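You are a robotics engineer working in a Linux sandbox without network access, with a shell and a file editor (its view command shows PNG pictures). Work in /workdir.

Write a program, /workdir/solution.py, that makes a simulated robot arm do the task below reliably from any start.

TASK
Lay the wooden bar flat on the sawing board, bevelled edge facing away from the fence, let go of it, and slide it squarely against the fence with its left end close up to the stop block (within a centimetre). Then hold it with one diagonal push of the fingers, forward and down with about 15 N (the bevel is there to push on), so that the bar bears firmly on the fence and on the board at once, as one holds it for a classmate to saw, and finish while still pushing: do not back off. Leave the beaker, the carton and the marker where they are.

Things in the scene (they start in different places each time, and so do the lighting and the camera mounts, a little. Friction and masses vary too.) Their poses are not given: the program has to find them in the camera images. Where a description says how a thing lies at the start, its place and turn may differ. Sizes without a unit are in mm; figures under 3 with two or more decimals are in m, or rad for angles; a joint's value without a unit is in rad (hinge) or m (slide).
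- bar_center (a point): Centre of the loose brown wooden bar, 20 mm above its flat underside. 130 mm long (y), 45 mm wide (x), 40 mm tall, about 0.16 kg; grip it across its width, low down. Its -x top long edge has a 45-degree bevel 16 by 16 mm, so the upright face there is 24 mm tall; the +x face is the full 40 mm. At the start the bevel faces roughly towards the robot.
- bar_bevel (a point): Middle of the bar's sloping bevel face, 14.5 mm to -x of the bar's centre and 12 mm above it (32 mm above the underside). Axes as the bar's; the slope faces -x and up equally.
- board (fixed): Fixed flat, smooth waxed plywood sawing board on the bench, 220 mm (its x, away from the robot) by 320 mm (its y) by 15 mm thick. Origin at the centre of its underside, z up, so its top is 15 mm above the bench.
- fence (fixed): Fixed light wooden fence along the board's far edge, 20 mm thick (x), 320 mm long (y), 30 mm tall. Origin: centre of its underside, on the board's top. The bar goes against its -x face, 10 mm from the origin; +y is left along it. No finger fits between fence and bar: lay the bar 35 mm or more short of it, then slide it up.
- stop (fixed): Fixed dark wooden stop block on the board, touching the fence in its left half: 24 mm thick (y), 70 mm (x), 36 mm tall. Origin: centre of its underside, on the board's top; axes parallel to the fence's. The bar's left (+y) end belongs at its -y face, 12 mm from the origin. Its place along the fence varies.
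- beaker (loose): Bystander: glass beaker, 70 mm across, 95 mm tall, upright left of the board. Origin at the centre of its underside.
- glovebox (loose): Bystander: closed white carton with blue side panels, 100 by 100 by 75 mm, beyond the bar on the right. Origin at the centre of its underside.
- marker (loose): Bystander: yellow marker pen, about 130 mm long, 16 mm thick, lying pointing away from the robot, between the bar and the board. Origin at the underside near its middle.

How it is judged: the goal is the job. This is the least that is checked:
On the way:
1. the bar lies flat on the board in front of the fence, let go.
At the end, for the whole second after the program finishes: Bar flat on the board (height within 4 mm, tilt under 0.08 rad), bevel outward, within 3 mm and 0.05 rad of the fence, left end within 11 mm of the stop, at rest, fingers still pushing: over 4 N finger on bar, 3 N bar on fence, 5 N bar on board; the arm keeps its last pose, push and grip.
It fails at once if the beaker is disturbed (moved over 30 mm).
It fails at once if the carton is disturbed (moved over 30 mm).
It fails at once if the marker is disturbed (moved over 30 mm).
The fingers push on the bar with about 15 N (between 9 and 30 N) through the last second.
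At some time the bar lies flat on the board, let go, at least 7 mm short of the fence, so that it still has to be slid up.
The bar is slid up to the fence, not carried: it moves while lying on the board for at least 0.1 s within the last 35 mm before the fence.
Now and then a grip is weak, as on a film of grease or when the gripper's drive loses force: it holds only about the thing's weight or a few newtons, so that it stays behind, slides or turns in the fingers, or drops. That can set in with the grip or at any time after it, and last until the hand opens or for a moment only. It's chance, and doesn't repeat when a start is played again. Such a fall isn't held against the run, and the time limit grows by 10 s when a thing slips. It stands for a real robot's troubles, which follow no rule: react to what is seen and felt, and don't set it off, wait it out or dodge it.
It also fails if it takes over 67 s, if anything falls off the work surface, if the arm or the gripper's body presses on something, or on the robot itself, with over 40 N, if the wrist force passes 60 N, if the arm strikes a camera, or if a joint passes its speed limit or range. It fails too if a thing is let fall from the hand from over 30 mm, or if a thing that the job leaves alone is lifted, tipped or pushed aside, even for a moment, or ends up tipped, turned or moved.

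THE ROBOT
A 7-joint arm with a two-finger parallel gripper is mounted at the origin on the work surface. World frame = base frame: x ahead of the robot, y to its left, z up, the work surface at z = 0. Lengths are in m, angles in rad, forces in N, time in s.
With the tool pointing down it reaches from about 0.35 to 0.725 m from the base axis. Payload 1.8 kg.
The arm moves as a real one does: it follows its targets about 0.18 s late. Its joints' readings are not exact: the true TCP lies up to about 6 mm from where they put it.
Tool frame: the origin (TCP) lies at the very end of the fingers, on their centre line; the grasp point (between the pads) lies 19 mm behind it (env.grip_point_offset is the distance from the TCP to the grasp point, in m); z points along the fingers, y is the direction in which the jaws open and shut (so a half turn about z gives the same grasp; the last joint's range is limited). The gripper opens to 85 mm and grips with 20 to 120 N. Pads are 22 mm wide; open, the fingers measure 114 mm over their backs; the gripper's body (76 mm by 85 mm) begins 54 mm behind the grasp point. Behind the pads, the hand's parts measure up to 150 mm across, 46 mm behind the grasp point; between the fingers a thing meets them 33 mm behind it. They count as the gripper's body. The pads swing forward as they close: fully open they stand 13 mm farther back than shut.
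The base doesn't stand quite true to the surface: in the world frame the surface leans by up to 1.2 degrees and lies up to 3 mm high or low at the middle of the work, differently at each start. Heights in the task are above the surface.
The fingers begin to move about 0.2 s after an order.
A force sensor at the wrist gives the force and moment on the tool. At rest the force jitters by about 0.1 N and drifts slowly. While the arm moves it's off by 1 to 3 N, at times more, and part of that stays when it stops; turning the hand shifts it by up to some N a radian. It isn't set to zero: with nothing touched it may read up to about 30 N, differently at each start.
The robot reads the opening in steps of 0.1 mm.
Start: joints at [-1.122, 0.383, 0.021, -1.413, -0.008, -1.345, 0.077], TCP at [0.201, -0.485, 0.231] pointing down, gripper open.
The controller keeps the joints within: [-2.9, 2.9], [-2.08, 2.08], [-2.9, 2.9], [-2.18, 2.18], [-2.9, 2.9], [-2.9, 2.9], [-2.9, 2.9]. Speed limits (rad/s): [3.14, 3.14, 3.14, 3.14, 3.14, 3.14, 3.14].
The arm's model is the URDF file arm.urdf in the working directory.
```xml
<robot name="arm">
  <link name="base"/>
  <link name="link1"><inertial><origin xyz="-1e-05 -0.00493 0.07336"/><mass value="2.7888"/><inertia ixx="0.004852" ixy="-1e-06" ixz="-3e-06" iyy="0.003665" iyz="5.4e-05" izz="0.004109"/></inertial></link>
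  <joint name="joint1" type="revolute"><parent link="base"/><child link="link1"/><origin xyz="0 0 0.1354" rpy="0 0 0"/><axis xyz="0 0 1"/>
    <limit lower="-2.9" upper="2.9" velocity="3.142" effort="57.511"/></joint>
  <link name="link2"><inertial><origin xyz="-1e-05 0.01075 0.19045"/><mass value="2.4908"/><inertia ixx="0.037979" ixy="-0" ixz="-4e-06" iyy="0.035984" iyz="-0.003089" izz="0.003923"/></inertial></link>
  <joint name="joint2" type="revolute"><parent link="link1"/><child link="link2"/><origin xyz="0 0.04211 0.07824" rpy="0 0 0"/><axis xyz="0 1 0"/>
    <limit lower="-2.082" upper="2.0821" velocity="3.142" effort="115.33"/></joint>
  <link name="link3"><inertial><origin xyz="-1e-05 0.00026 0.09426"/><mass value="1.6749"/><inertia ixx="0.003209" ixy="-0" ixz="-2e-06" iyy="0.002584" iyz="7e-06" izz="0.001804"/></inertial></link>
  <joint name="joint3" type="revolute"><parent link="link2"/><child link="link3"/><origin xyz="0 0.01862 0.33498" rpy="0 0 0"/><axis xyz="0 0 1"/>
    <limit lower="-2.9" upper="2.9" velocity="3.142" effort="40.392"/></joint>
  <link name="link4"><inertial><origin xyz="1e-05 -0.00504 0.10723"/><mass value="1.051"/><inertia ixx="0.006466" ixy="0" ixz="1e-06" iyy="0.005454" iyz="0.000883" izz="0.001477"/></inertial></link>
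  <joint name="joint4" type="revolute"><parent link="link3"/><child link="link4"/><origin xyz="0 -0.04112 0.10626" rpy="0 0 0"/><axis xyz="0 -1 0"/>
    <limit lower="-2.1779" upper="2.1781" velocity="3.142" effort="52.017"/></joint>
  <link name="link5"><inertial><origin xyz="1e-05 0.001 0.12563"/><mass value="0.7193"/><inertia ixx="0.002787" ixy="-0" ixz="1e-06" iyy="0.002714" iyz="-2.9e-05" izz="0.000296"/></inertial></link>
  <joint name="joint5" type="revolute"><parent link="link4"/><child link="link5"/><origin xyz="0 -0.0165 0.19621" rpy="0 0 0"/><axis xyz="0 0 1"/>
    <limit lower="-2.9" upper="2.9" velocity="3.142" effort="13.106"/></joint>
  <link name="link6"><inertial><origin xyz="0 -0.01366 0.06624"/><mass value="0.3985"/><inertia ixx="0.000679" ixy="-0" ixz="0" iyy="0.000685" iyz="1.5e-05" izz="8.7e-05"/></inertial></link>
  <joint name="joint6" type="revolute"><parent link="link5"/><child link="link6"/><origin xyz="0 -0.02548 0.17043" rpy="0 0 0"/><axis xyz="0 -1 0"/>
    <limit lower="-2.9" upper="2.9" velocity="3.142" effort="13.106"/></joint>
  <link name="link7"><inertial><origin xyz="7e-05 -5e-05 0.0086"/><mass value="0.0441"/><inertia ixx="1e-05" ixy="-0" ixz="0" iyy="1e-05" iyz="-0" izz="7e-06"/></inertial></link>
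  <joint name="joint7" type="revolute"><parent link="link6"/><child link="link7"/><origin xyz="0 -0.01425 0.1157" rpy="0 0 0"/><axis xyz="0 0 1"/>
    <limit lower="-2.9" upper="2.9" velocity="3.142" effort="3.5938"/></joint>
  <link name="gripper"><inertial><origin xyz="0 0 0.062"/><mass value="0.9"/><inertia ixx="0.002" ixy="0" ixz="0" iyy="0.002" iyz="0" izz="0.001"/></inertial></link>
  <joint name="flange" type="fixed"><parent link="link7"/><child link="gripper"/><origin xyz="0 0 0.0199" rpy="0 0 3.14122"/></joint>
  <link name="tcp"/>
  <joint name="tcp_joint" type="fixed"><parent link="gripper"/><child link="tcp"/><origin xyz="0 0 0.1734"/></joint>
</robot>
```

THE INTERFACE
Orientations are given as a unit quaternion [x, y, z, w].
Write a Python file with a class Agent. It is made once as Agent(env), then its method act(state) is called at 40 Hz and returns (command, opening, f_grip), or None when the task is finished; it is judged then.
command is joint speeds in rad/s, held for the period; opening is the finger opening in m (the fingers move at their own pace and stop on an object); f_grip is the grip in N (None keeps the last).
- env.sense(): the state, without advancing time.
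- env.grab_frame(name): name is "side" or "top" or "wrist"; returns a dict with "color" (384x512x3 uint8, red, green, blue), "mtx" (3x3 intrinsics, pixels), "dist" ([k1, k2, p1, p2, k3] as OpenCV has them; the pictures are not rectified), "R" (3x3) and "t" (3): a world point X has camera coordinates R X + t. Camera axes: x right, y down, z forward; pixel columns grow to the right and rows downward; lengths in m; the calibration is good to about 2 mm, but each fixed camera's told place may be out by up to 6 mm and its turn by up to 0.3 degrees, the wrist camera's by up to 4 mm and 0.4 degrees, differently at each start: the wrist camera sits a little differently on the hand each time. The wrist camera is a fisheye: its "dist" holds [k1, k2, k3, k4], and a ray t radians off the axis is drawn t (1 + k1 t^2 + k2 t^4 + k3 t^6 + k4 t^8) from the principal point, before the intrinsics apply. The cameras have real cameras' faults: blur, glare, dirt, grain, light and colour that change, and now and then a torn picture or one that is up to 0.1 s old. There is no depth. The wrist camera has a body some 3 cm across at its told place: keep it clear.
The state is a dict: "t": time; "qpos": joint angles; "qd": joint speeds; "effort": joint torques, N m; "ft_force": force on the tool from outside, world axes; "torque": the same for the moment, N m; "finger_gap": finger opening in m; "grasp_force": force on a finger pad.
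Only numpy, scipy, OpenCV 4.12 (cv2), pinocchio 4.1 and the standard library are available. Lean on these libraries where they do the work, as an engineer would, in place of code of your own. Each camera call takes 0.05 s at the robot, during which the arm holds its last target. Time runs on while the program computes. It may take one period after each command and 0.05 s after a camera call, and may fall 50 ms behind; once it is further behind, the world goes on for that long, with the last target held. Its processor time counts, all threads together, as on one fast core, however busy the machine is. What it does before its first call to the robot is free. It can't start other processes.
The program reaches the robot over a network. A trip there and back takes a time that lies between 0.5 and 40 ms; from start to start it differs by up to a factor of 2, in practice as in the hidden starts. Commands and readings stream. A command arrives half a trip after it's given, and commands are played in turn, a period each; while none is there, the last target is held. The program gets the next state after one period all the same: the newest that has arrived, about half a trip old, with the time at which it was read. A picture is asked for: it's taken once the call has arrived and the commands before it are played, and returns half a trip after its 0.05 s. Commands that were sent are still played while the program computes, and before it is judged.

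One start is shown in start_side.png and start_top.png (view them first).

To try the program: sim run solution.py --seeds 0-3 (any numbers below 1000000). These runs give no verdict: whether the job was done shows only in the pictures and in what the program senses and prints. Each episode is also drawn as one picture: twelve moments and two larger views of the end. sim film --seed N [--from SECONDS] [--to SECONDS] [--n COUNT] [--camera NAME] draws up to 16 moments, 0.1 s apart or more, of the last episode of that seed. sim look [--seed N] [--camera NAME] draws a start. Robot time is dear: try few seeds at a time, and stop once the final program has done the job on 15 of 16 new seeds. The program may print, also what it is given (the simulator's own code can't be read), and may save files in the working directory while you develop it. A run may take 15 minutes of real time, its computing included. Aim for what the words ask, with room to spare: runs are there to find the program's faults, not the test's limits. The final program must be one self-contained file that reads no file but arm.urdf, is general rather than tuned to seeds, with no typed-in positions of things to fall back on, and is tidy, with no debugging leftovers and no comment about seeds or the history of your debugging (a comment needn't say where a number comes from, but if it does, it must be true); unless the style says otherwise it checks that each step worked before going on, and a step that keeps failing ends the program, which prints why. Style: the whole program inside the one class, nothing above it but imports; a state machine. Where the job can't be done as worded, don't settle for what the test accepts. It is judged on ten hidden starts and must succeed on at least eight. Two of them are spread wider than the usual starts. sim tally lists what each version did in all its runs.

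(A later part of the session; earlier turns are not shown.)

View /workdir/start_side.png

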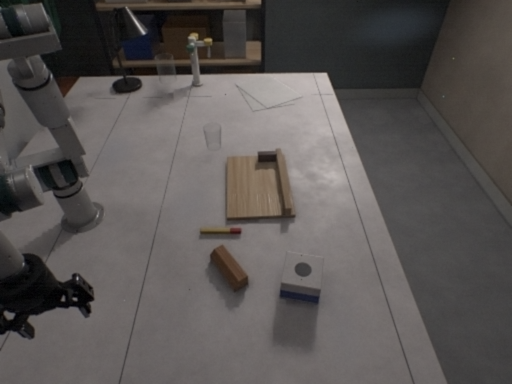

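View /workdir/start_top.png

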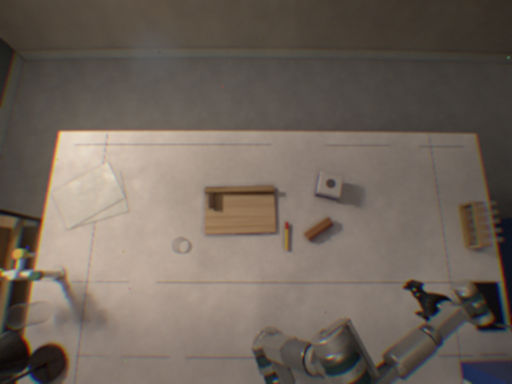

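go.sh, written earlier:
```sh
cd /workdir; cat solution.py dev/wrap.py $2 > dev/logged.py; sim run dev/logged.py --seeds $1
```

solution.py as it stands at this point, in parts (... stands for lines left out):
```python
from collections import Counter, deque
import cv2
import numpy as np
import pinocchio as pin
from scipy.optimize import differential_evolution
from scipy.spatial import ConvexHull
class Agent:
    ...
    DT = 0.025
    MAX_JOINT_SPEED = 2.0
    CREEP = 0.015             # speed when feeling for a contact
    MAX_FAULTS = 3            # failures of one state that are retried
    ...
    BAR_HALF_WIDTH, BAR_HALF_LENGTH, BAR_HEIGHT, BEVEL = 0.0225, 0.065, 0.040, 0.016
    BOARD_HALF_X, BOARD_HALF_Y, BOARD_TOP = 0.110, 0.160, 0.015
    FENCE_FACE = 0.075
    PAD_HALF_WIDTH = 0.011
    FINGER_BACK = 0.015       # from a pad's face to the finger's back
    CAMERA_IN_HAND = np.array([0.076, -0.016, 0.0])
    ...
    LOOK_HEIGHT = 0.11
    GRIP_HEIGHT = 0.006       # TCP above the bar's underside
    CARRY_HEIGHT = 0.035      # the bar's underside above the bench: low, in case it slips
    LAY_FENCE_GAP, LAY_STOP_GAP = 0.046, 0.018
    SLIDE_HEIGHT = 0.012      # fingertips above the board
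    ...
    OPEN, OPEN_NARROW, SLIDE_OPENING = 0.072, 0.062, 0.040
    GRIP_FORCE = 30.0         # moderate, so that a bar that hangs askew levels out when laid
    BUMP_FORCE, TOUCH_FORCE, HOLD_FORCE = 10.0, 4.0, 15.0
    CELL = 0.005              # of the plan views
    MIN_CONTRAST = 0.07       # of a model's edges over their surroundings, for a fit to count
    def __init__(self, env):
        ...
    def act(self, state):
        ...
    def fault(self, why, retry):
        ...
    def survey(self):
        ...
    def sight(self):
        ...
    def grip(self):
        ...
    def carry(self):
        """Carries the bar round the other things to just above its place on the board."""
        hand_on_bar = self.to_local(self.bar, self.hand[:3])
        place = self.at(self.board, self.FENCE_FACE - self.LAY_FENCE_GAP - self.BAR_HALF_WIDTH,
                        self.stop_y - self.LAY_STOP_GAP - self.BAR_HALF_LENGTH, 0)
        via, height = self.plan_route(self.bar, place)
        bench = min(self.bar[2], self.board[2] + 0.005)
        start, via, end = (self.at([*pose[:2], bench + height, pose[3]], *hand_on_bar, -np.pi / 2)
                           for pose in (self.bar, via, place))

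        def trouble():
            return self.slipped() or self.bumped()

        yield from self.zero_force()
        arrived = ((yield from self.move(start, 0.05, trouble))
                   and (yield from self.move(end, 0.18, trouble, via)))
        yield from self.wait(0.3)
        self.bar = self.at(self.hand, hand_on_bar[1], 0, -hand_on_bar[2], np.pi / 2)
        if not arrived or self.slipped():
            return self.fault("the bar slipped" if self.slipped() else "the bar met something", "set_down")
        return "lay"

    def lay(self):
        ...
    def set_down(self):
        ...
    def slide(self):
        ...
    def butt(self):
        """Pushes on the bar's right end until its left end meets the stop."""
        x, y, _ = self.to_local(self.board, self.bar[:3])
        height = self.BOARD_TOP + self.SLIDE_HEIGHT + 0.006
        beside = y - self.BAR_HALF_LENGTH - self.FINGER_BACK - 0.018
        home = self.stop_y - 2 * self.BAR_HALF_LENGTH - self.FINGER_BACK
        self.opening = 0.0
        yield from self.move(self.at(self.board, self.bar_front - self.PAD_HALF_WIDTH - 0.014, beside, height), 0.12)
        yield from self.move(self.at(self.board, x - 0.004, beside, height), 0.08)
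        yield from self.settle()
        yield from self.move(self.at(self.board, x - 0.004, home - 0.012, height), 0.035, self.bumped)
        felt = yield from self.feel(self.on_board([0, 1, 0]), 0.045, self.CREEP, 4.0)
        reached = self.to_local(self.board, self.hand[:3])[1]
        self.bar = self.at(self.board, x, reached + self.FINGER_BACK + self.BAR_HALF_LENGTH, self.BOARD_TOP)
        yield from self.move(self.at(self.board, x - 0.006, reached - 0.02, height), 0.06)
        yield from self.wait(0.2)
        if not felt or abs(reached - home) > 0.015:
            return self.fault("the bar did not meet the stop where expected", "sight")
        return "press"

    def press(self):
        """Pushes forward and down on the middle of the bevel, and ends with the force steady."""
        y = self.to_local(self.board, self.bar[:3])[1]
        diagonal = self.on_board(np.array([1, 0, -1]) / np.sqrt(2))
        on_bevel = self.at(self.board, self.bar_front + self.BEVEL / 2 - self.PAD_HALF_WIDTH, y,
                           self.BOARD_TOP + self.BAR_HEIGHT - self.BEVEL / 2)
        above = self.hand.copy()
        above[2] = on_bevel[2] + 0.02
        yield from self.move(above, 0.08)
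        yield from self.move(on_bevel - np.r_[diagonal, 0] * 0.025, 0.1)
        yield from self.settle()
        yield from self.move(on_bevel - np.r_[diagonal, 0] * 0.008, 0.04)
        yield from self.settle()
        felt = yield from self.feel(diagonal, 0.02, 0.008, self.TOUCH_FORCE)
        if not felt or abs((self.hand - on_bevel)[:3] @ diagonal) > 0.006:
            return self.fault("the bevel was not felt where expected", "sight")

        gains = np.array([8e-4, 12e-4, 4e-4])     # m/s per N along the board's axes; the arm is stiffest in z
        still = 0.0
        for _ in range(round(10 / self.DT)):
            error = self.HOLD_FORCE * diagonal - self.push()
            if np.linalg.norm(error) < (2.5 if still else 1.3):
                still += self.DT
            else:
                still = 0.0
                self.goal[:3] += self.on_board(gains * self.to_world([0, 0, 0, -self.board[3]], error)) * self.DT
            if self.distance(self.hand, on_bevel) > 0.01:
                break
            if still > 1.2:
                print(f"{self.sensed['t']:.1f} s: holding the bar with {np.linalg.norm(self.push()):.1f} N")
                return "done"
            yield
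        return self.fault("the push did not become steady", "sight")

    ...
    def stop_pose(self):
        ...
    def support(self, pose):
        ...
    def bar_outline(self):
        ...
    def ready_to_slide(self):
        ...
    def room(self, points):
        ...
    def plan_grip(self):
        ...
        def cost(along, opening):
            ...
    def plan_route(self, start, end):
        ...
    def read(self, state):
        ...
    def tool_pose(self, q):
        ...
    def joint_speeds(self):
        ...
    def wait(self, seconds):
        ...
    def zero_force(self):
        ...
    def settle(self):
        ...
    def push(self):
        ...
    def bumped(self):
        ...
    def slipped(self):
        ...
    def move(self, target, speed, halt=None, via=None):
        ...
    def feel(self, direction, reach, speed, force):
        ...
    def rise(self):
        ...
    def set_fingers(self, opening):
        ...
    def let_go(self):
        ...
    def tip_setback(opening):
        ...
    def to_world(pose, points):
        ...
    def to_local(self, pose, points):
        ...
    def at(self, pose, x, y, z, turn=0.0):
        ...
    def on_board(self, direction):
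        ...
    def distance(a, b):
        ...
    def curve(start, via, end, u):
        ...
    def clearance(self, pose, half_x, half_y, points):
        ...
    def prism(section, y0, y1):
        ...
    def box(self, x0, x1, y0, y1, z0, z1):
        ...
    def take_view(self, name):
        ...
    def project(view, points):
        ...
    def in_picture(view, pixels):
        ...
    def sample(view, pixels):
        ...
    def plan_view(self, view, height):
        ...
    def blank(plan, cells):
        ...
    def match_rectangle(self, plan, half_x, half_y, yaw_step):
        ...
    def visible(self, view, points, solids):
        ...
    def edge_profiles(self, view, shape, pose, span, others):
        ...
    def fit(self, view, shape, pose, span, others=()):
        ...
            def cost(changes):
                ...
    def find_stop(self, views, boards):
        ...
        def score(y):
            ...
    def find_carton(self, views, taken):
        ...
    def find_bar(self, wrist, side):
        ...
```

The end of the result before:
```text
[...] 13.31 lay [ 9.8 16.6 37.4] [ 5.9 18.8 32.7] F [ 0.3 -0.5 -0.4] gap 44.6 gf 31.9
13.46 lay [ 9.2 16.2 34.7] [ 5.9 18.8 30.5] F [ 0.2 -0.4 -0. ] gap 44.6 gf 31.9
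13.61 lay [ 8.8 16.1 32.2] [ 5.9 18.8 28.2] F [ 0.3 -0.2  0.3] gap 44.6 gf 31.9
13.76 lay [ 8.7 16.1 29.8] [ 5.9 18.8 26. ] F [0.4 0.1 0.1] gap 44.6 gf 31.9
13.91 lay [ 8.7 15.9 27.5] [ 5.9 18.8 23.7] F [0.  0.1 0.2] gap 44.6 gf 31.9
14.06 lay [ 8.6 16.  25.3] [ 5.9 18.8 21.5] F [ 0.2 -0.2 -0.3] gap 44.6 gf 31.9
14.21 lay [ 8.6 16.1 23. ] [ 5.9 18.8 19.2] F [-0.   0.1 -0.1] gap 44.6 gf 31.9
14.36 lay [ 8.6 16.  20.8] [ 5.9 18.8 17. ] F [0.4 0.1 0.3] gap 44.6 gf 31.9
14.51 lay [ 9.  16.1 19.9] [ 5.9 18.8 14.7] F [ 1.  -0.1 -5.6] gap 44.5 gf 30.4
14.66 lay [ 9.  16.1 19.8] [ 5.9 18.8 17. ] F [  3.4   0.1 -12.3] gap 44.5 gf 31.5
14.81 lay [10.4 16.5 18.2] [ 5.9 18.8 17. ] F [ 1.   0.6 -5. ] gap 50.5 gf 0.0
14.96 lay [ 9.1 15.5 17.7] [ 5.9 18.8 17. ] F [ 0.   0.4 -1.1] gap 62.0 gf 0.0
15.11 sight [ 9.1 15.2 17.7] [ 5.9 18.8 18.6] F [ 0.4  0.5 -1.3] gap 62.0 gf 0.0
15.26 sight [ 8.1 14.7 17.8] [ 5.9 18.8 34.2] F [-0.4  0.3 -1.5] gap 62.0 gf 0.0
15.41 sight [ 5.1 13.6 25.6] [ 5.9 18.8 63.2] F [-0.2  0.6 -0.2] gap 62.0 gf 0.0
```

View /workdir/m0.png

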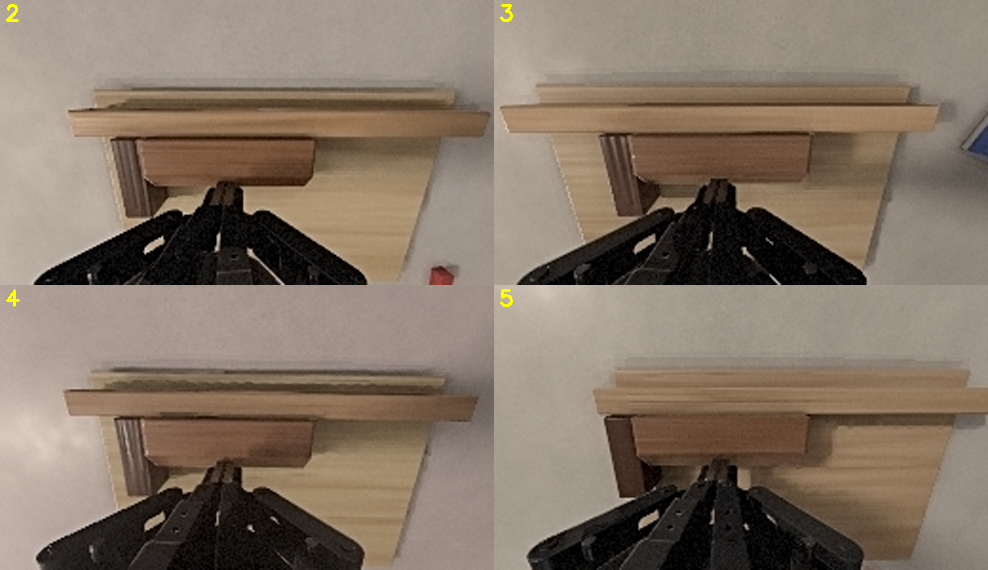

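```bash
cd /workdir; python - <<'E'
s=open('solution.py').read()
def R(a,b,n=1):
    global s
    assert s.count(a)>=1,a
    s=s.replace(a,b)
R("abs(reached - home) > 0.015","abs(reached - home) > 0.02")
R("@ diagonal) > 0.006","@ diagonal) > 0.008")
R("self.distance(self.hand, on_bevel) > 0.01:","self.distance(self.hand, on_bevel) > 0.012:")
R("bench = min(self.bar[2], self.board[2] + 0.005)","bench = self.board[2] + (self.bar[2] - self.support(self.bar)) / 2")
open('solution.py','w').write(s)
E
sh dev/go.sh 6-13 | cut -c1-170
```

```text
seed 6: ran (39.73 s, 0.99 s of it while the program computed)
  peaks (forces smoothed over 0.04 s; joint_speed as a share of its limit): {'wrist_N': 14.89, 'joint_speed': 0.58}
  printed:
      > 0.0 survey bar None board None None gap 85.3
      > 0.1 sight bar [429.8, -239.1, -2.6, 40.6] board [544.0, 198.3, -0.0, -2.4] 0.066 gap 85.3
          find_bar [425.2, -243.1, -7.9, 41.2] 0.24 prior [429.8, -239.1, -2.6, 40.6]
      > 2.8 grip bar [425.2, -243.1, 0.0, 41.2] board [544.0, 198.3, -0.0, -2.4] 0.066 gap 72.0
          feel 7.3 [ 0  0 -1] True world z -7.8 board [ -99.2 -446.9   -7.8]
      > 8.1 carry bar [425.7, -243.6, 1.0, 42.0] board [544.0, 198.3, -0.0, -2.4] 0.066 gap 44.5
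      > 11.8 lay bar [551.7, 182.9, 35.7, -2.1] board [544.0, 198.3, -0.0, -2.4] 0.066 gap 44.5
          feel 14.0 [ 0  0 -1] True world z 21.4 board [  9.7 -16.3  21.4]
      > 14.5 sight bar [551.7, 182.9, 15.0, -2.1] board [544.0, 198.3, -0.0, -2.4] 0.066 gap 62.0
          find_bar [551.6, 182.1, 14.5, -1.4] 0.18 prior [551.7, 182.9, 15.0, -2.1]
      > 16.0 slide bar [551.6, 182.1, 15.0, -1.4] board [540.4, 192.1, -0.0, -2.8] 0.066 gap 72.0
          feel 21.3 [ 0  0 -1] True world z 14.0 board [-40.   -9.2  14. ]
          feel 24.7 [ 1. -0.  0.] True world z 28.7 board [20.3 -9.  26.8]
      > 25.2 butt bar [593.6, 180.0, 16.9, -2.8] board [540.4, 192.1, 1.9, -2.8] 0.066 gap 40.0
          feel 29.2 [0. 1. 0.] True world z 35.3 board [ 51.9 -77.3  33.4]
      > 29.9 press bar [594.2, 192.2, 16.9, -2.8] board [540.4, 192.1, 1.9, -2.8] 0.066 gap 0.0
          feel 34.6 [ 0.7 -0.  -0.7] True world z 45.8 board [31.5  3.1 43.9]
    38.0 s: holding the bar with 14.8 N
      > 38.0 done bar [594.2, 192.2, 16.9, -2.8] board [540.4, 192.1, 1.9, -2.8] 0.066 gap -0.0
    dev/data/r_1346.pkl push [  9.8   0.8 -11. ]
seed 7: ran (41.88 s, 0.99 s of it while the program computed)
  peaks (forces smoothed over 0.04 s; joint_speed as a share of its limit): {'wrist_N': 15.48, 'joint_speed': 0.57}
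  printed:
      > 0.0 survey bar None board None None gap 85.3
      > 0.1 sight bar [510.7, -358.6, -3.5, -5.4] board [540.6, 224.3, 0.0, -7.0] 0.093 gap 85.3
          find_bar [510.6, -362.6, -16.8, -3.8] 0.20 prior [510.7, -358.6, -3.5, -5.4]
      > 2.9 grip bar [510.6, -362.6, 0.0, -3.8] board [540.6, 224.3, 0.0, -7.0] 0.093 gap 72.0
          feel 8.1 [ 0  0 -1] True world z -17.4 board [  41.9 -587.6  -17.4]
      > 8.9 carry bar [510.7, -363.8, -8.9, -3.1] board [540.6, 224.3, 0.0, -7.0] 0.093 gap 44.5
      > 13.6 lay bar [555.0, 233.8, 30.4, -6.9] board [540.6, 224.3, 0.0, -7.0] 0.093 gap 44.2
          feel 15.2 [ 0  0 -1] True world z 25.7 board [13.3 11.8 25.7]
      > 15.6 sight bar [555.0, 233.8, 15.0, -6.9] board [540.6, 224.3, 0.0, -7.0] 0.093 gap 62.0
          find_bar [558.0, 237.3, 13.8, -5.8] 0.19 prior [555.0, 233.8, 15.0, -6.9]
      > 17.1 slide bar [558.0, 237.3, 15.0, -5.8] board [544.0, 220.4, 0.0, -7.3] 0.093 gap 72.0
          feel 22.3 [ 0  0 -1] True world z 14.7 board [-39.7  18.7  14.7]
          feel 25.6 [ 1.  -0.1  0. ] True world z 29.4 board [17.5 18.9 26.8]
      > 26.1 butt bar [596.9, 232.3, 17.6, -7.3] board [544.0, 220.4, 2.6, -7.3] 0.093 gap 40.0
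          feel 29.9 [0.1 1.  0. ] True world z 35.8 board [ 49.6 -53.1  33.2]
      > 30.6 press bar [597.9, 240.7, 17.6, -7.3] board [544.0, 220.4, 2.6, -7.3] 0.093 gap 0.0
          feel 35.1 [ 0.7 -0.1 -0.7] True world z 47.2 board [26.4 27.2 44.6]
    40.1 s: holding the bar with 14.6 N
      > 40.1 done bar [597.9, 240.7, 17.6, -7.3] board [544.0, 220.4, 2.6, -7.3] 0.093 gap -0.0
    dev/data/r_9647.pkl push [  9.9   0.5 -10.7]
seed 8: ran (38.89 s, 1.02 s of it while the program computed)
  peaks (forces smoothed over 0.04 s; joint_speed as a share of its limit): {'wrist_N': 15.18, 'joint_speed': 0.66}
  printed:
      > 0.0 survey bar None board None None gap 85.3
      > 0.1 sight bar [370.0, -349.9, -3.4, -32.8] board [556.4, 124.4, -0.0, 10.4] 0.09 gap 85.3
          find_bar [367.9, -348.4, -12.5, -33.7] 0.23 prior [370.0, -349.9, -3.4, -32.8]
      > 2.6 grip bar [367.9, -348.4, 0.0, -33.7] board [556.4, 124.4, -0.0, 10.4] 0.09 gap 72.0
          feel 7.2 [ 0  0 -1] True world z -8.9 board [-272.4 -433.    -8.9]
      > 8.0 carry bar [366.2, -350.2, -0.2, -33.4] board [556.4, 124.4, -0.0, 10.4] 0.09 gap 44.6
      > 12.2 lay bar [565.3, 134.2, 35.1, 10.6] board [556.4, 124.4, -0.0, 10.4] 0.09 gap 43.8
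          feel 13.8 [ 0  0 -1] True world z 29.0 board [11.6  6.7 29. ]
      > 14.3 sight bar [565.3, 134.2, 15.0, 10.6] board [556.4, 124.4, -0.0, 10.4] 0.09 gap 62.0
          find_bar [568.5, 138.6, 7.5, 10.1] 0.28 prior [565.3, 134.2, 15.0, 10.6]
      > 15.8 slide bar [568.5, 138.6, 15.0, 10.1] board [555.0, 124.6, -0.0, 10.4] 0.09 gap 72.0
          feel 21.3 [ 0  0 -1] True world z 10.2 board [-35.7  12.9  10.2]
          feel 24.4 [1.  0.2 0. ] True world z 25.3 board [18.5 11.3 27.2]
      > 24.9 butt bar [604.0, 145.2, 13.1, 10.4] board [555.0, 124.6, -1.9, 10.4] 0.09 gap 40.0
          feel 29.2 [-0.2  1.   0. ] True world z 31.7 board [ 48.9 -50.3  33.6]
      > 29.9 press bar [600.7, 163.2, 13.1, 10.4] board [555.0, 124.6, -1.9, 10.4] 0.09 gap 0.0
          feel 34.5 [ 0.7  0.1 -0.7] True world z 42.3 board [29.4 30.2 44.2]
    37.1 s: holding the bar with 15.4 N
      > 37.1 done bar [600.7, 163.2, 13.1, 10.4] board [555.0, 124.6, -1.9, 10.4] 0.09 gap -0.0
    dev/data/r_1885.pkl push [ 10.1   0.3 -11.6]
seed 9: ran (39.47 s, 1.03 s of it while the program computed)
  peaks (forces smoothed over 0.04 s; joint_speed as a share of its limit): {'wrist_N': 15.04, 'joint_speed': 0.6}
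  printed:
      > 0.0 survey bar None board None None gap 85.3
      > 0.1 sight bar [512.5, -329.7, -3.7, -3.1] board [544.5, 70.6, 0.0, 10.2] 0.087 gap 85.3
          find_bar [506.5, -337.1, -8.2, -3.2] 0.22 prior [512.5, -329.7, -3.7, -3.1]
      > 3.0 grip bar [506.5, -337.1, 0.0, -3.2] board [544.5, 70.6, 0.0, 10.2] 0.087 gap 72.0
          feel 7.6 [ 0  0 -1] True world z -8.7 board [-109.7 -395.4   -8.7]
      > 8.4 carry bar [505.3, -338.3, 0.1, -2.7] board [544.5, 70.6, 0.0, 10.2] 0.087 gap 44.6
      > 12.3 lay bar [552.8, 75.2, 34.9, 10.4] board [544.5, 70.6, 0.0, 10.2] 0.087 gap 44.6
          feel 14.7 [ 0  0 -1] True world z 17.4 board [ 9.1  3.4 17.4]
      > 15.1 sight bar [552.8, 75.2, 15.0, 10.4] board [544.5, 70.6, 0.0, 10.2] 0.087 gap 62.0
          find_bar [552.2, 78.6, 11.4, 10.2] 0.20 prior [552.8, 75.2, 15.0, 10.4]
      > 16.7 slide bar [552.2, 78.6, 15.0, 10.2] board [539.9, 62.6, 0.0, 9.9] 0.087 gap 72.0
          feel 22.2 [ 0  0 -1] True world z 10.1 board [-36.7  15.2  10.1]
          feel 25.6 [1.  0.2 0. ] True world z 25.0 board [21.5 13.5 27. ]
      > 26.1 butt bar [591.8, 85.6, 13.0, 9.9] board [539.9, 62.6, -2.0, 9.9] 0.087 gap 40.0
          feel 30.3 [-0.2  1.   0. ] True world z 32.0 board [ 51.9 -53.   34. ]
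      > 31.0 press bar [589.5, 98.7, 13.0, 9.9] board [539.9, 62.6, -2.0, 9.9] 0.087 gap 0.0
          feel 35.6 [ 0.7  0.1 -0.7] True world z 41.9 board [32.8 28.7 43.9]
    37.7 s: holding the bar with 15.3 N
      > 37.7 done bar [589.5, 98.7, 13.0, 9.9] board [539.9, 62.6, -2.0, 9.9] 0.087 gap -0.0
    dev/data/r_8819.pkl push [ 10.   -0.3 -11.6]
seed 10: ran (39.59 s, 1.01 s of it while the program computed)
  peaks (forces smoothed over 0.04 s; joint_speed as a share of its limit): {'wrist_N': 14.56, 'joint_speed': 0.58}
  printed:
      > 0.0 survey bar None board None None gap 85.3
      > 0.1 sight bar [438.5, -345.9, -2.9, 2.2] board [551.7, 66.5, 0.0, -9.8] 0.126 gap 85.3
          find_bar [440.8, -350.9, -16.2, 2.3] 0.22 prior [438.5, -345.9, -2.9, 2.2]
      > 2.7 grip bar [440.8, -350.9, 0.0, 2.3] board [551.7, 66.5, 0.0, -9.8] 0.126 gap 72.0
          feel 7.4 [ 0  0 -1] True world z -10.7 board [ -39.1 -432.4  -10.7]
      > 8.3 carry bar [439.1, -353.0, -2.0, 2.0] board [551.7, 66.5, 0.0, -9.8] 0.126 gap 44.6
      > 12.2 lay bar [568.0, 109.5, 34.0, -9.9] board [551.7, 66.5, 0.0, -9.8] 0.126 gap 44.6
          feel 14.3 [ 0  0 -1] True world z 20.8 board [ 9.1 45.7 20.8]
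      > 14.7 sight bar [568.0, 109.5, 15.0, -9.9] board [551.7, 66.5, 0.0, -9.8] 0.126 gap 62.0
          find_bar [575.2, 113.2, 8.9, -9.0] 0.18 prior [568.0, 109.5, 15.0, -9.9]
      > 16.3 slide bar [575.2, 113.2, 15.0, -9.0] board [552.2, 61.8, 0.0, -9.6] 0.126 gap 72.0
          feel 21.6 [ 0  0 -1] True world z 12.9 board [-37.5  54.5  12.9]
          feel 24.8 [ 1.  -0.2  0. ] True world z 27.7 board [18.3 54.9 27. ]
      > 25.3 butt bar [612.4, 106.9, 15.8, -9.6] board [552.2, 61.8, 0.8, -9.6] 0.126 gap 40.0
          feel 29.0 [0.2 1.  0. ] True world z 34.0 board [ 49.  -20.   33.3]
      > 29.7 press bar [613.4, 112.4, 15.8, -9.6] board [552.2, 61.8, 0.8, -9.6] 0.126 gap 0.0
          feel 34.4 [ 0.7 -0.1 -0.7] True world z 44.6 board [29.5 60.4 43.8]
    37.8 s: holding the bar with 15.1 N
      > 37.8 done bar [613.4, 112.4, 15.8, -9.6] board [552.2, 61.8, 0.8, -9.6] 0.126 gap -0.0
    dev/data/r_7220.pkl push [  9.9   0.6 -11.3]
seed 11: ran (42.38 s, 1.01 s of it while the program computed)
  peaks (forces smoothed over 0.04 s; joint_speed as a share of its limit): {'wrist_N': 14.99, 'joint_speed': 0.57}
  printed:
      > 0.0 survey bar None board None None gap 85.3
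      > 0.1 sight bar [402.2, -203.4, -2.5, 20.8] board [493.0, 148.9, -0.0, -13.2] 0.102 gap 85.3
          find_bar [400.0, -204.3, -15.8, 21.2] 0.26 prior [402.2, -203.4, -2.5, 20.8]
      > 3.0 grip bar [400.0, -204.3, 0.0, 21.2] board [493.0, 148.9, -0.0, -13.2] 0.102 gap 72.0
          feel 7.8 [ 0  0 -1] True world z -13.3 board [  -9.6 -367.2  -13.3]
      > 8.7 carry bar [399.9, -205.3, -4.6, 20.4] board [493.0, 148.9, -0.0, -13.2] 0.102 gap 44.5
      > 12.1 lay bar [507.4, 165.9, 33.0, -13.8] board [493.0, 148.9, -0.0, -13.2] 0.102 gap 44.5
          feel 14.5 [ 0  0 -1] True world z 14.2 board [ 9.9 21.  14.2]
      > 15.0 sight bar [507.4, 165.9, 15.0, -13.8] board [493.0, 148.9, -0.0, -13.2] 0.102 gap 62.0
          find_bar [507.7, 168.1, 5.1, -14.4] 0.23 prior [507.4, 165.9, 15.0, -13.8]
      > 16.6 slide bar [507.7, 168.1, 15.0, -14.4] board [492.9, 147.8, -0.0, -13.5] 0.102 gap 72.0
          feel 22.4 [ 0  0 -1] True world z 6.2 board [-41.5  23.4   6.2]
          feel 25.9 [ 1.  -0.2  0. ] True world z 20.6 board [19.4 25.6 26.5]
      > 26.4 butt bar [549.8, 158.0, 9.1, -13.5] board [492.9, 147.8, -5.9, -13.5] 0.102 gap 40.0
          feel 30.4 [0.2 1.  0. ] True world z 27.3 board [ 51.  -41.5  33.2]
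      > 31.1 press bar [553.3, 172.9, 9.1, -13.5] board [492.9, 147.8, -5.9, -13.5] 0.102 gap 0.0
          feel 35.6 [ 0.7 -0.2 -0.7] True world z 38.6 board [28.5 41.  44.5]
    40.6 s: holding the bar with 14.9 N
      > 40.6 done bar [553.3, 172.9, 9.1, -13.5] board [492.9, 147.8, -5.9, -13.5] 0.102 gap -0.0
    dev/data/r_8616.pkl push [  9.8   0.4 -11.2]
seed 12: ran (43.28 s, 0.9 s of it while the program computed)
  peaks (forces smoothed over 0.04 s; joint_speed as a share of its limit): {'wrist_N': 15.16, 'joint_speed': 0.58}
  printed:
      > 0.0 survey bar None board None None gap 85.3
      > 0.1 sight bar [376.4, -382.9, -3.8, -2.9] board [464.6, 247.2, 0.0, -8.5] 0.117 gap 85.3
          find_bar [374.5, -391.4, -8.6, -3.6] 0.23 prior [376.4, -382.9, -3.8, -2.9]
      > 2.5 grip bar [374.5, -391.4, 0.0, -3.6] board [464.6, 247.2, 0.0, -8.5] 0.117 gap 72.0
          feel 7.0 [ 0  0 -1] True world z -8.0 board [   5.2 -646.    -8. ]
      > 7.8 carry bar [374.1, -391.6, 0.7, -3.5] board [464.6, 247.2, 0.0, -8.5] 0.117 gap 44.3
      > 12.8 lay bar [485.2, 280.6, 35.3, -8.7] board [464.6, 247.2, 0.0, -8.5] 0.117 gap 44.3
          feel 15.3 [ 0  0 -1] True world z 16.4 board [15.7 36.4 16.4]
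      > 15.7 sight bar [485.2, 280.6, 15.0, -8.7] board [464.6, 247.2, 0.0, -8.5] 0.117 gap 62.0
          find_bar [484.9, 283.3, 14.3, -8.8] 0.19 prior [485.2, 280.6, 15.0, -8.7]
      > 17.3 slide bar [484.9, 283.3, 15.0, -8.8] board [466.8, 236.6, 0.0, -8.4] 0.117 gap 72.0
          feel 22.9 [ 0  0 -1] True world z 7.7 board [-39.9  48.9   7.7]
          feel 26.6 [ 1.  -0.1  0. ] True world z 22.2 board [20.3 51.  26.6]
      > 27.1 butt bar [527.2, 277.1, 10.6, -8.4] board [466.8, 236.6, -4.4, -8.4] 0.117 gap 40.0
          feel 31.1 [0.1 1.  0. ] True world z 28.7 board [ 52.3 -22.   33.1]
      > 31.8 press bar [528.5, 286.0, 10.6, -8.4] board [466.8, 236.6, -4.4, -8.4] 0.117 gap 0.0
          feel 36.2 [ 0.7 -0.1 -0.7] True world z 40.8 board [29.3 59.8 45.1]
    41.5 s: holding the bar with 14.6 N
      > 41.5 done bar [528.5, 286.0, 10.6, -8.4] board [466.8, 236.6, -4.4, -8.4] 0.117 gap -0.0
    dev/data/r_9620.pkl push [  9.7   0.8 -10.9]
seed 13: ran (40.49 s, 0.99 s of it while the program computed)
  peaks (forces smoothed over 0.04 s; joint_speed as a share of its limit): {'wrist_N': 14.7, 'joint_speed': 0.66}
  printed:
      > 0.0 survey bar None board None None gap 85.3
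      > 0.1 sight bar [461.6, -274.2, -3.2, -24.5] board [591.0, 107.0, 0.0, -6.5] 0.126 gap 85.3
          find_bar [455.5, -280.1, -16.5, -25.9] 0.23 prior [461.6, -274.2, -3.2, -24.5]
      > 3.0 grip bar [455.5, -280.1, 0.0, -25.9] board [591.0, 107.0, 0.0, -6.5] 0.126 gap 72.0
          feel 7.8 [ 0  0 -1] True world z -10.9 board [ -91.4 -401.   -10.9]
      > 8.6 carry bar [454.6, -280.5, -2.0, -26.2] board [591.0, 107.0, 0.0, -6.5] 0.126 gap 44.8
      > 12.5 lay bar [604.3, 150.4, 34.1, -6.6] board [591.0, 107.0, 0.0, -6.5] 0.126 gap 44.8
          feel 14.7 [ 0  0 -1] True world z 18.9 board [ 8.5 45.3 18.9]
      > 15.2 sight bar [604.3, 150.4, 15.0, -6.6] board [591.0, 107.0, 0.0, -6.5] 0.126 gap 62.0
          find_bar [603.3, 155.8, 9.9, -7.0] 0.27 prior [604.3, 150.4, 15.0, -6.6]
      > 16.7 slide bar [603.3, 155.8, 15.0, -7.0] board [584.8, 104.2, 0.0, -5.7] 0.126 gap 72.0
          feel 22.2 [ 0  0 -1] True world z 11.0 board [-38.2  53.3  11. ]
          feel 25.8 [ 1.  -0.1  0. ] True world z 25.8 board [23.2 53.9 27. ]
      > 26.3 butt bar [646.6, 151.5, 13.8, -5.7] board [584.8, 104.2, -1.2, -5.7] 0.126 gap 40.0
          feel 30.2 [0.1 1.  0. ] True world z 32.1 board [ 54.3 -17.4  33.3]
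      > 30.9 press bar [647.5, 160.9, 13.8, -5.7] board [584.8, 104.2, -1.2, -5.7] 0.126 gap 0.0
          feel 35.5 [ 0.7 -0.1 -0.7] True world z 42.7 board [34.3 63.4 43.9]
    38.7 s: holding the bar with 14.9 N
      > 38.7 done bar [647.5, 160.9, 13.8, -5.7] board [584.8, 104.2, -1.2, -5.7] 0.126 gap -0.0
    dev/data/r_6903.pkl push [ 10.    0.8 -11.1]
seed 6 drawn, picture: /workdir/pics/film_27_6.png
seed 7 drawn, picture: /workdir/pics/film_27_7.png
seed 8 drawn, picture: /workdir/pics/film_27_8.png
seed 9 drawn, picture: /workdir/pics/film_27_9.png
seed 10 drawn, picture: /workdir/pics/film_27_10.png
seed 11 drawn, picture: /workdir/pics/film_27_11.png
seed 12 drawn, picture: /workdir/pics/film_27_12.png
seed 13 drawn, picture: /workdir/pics/film_27_13.png
8 run
```

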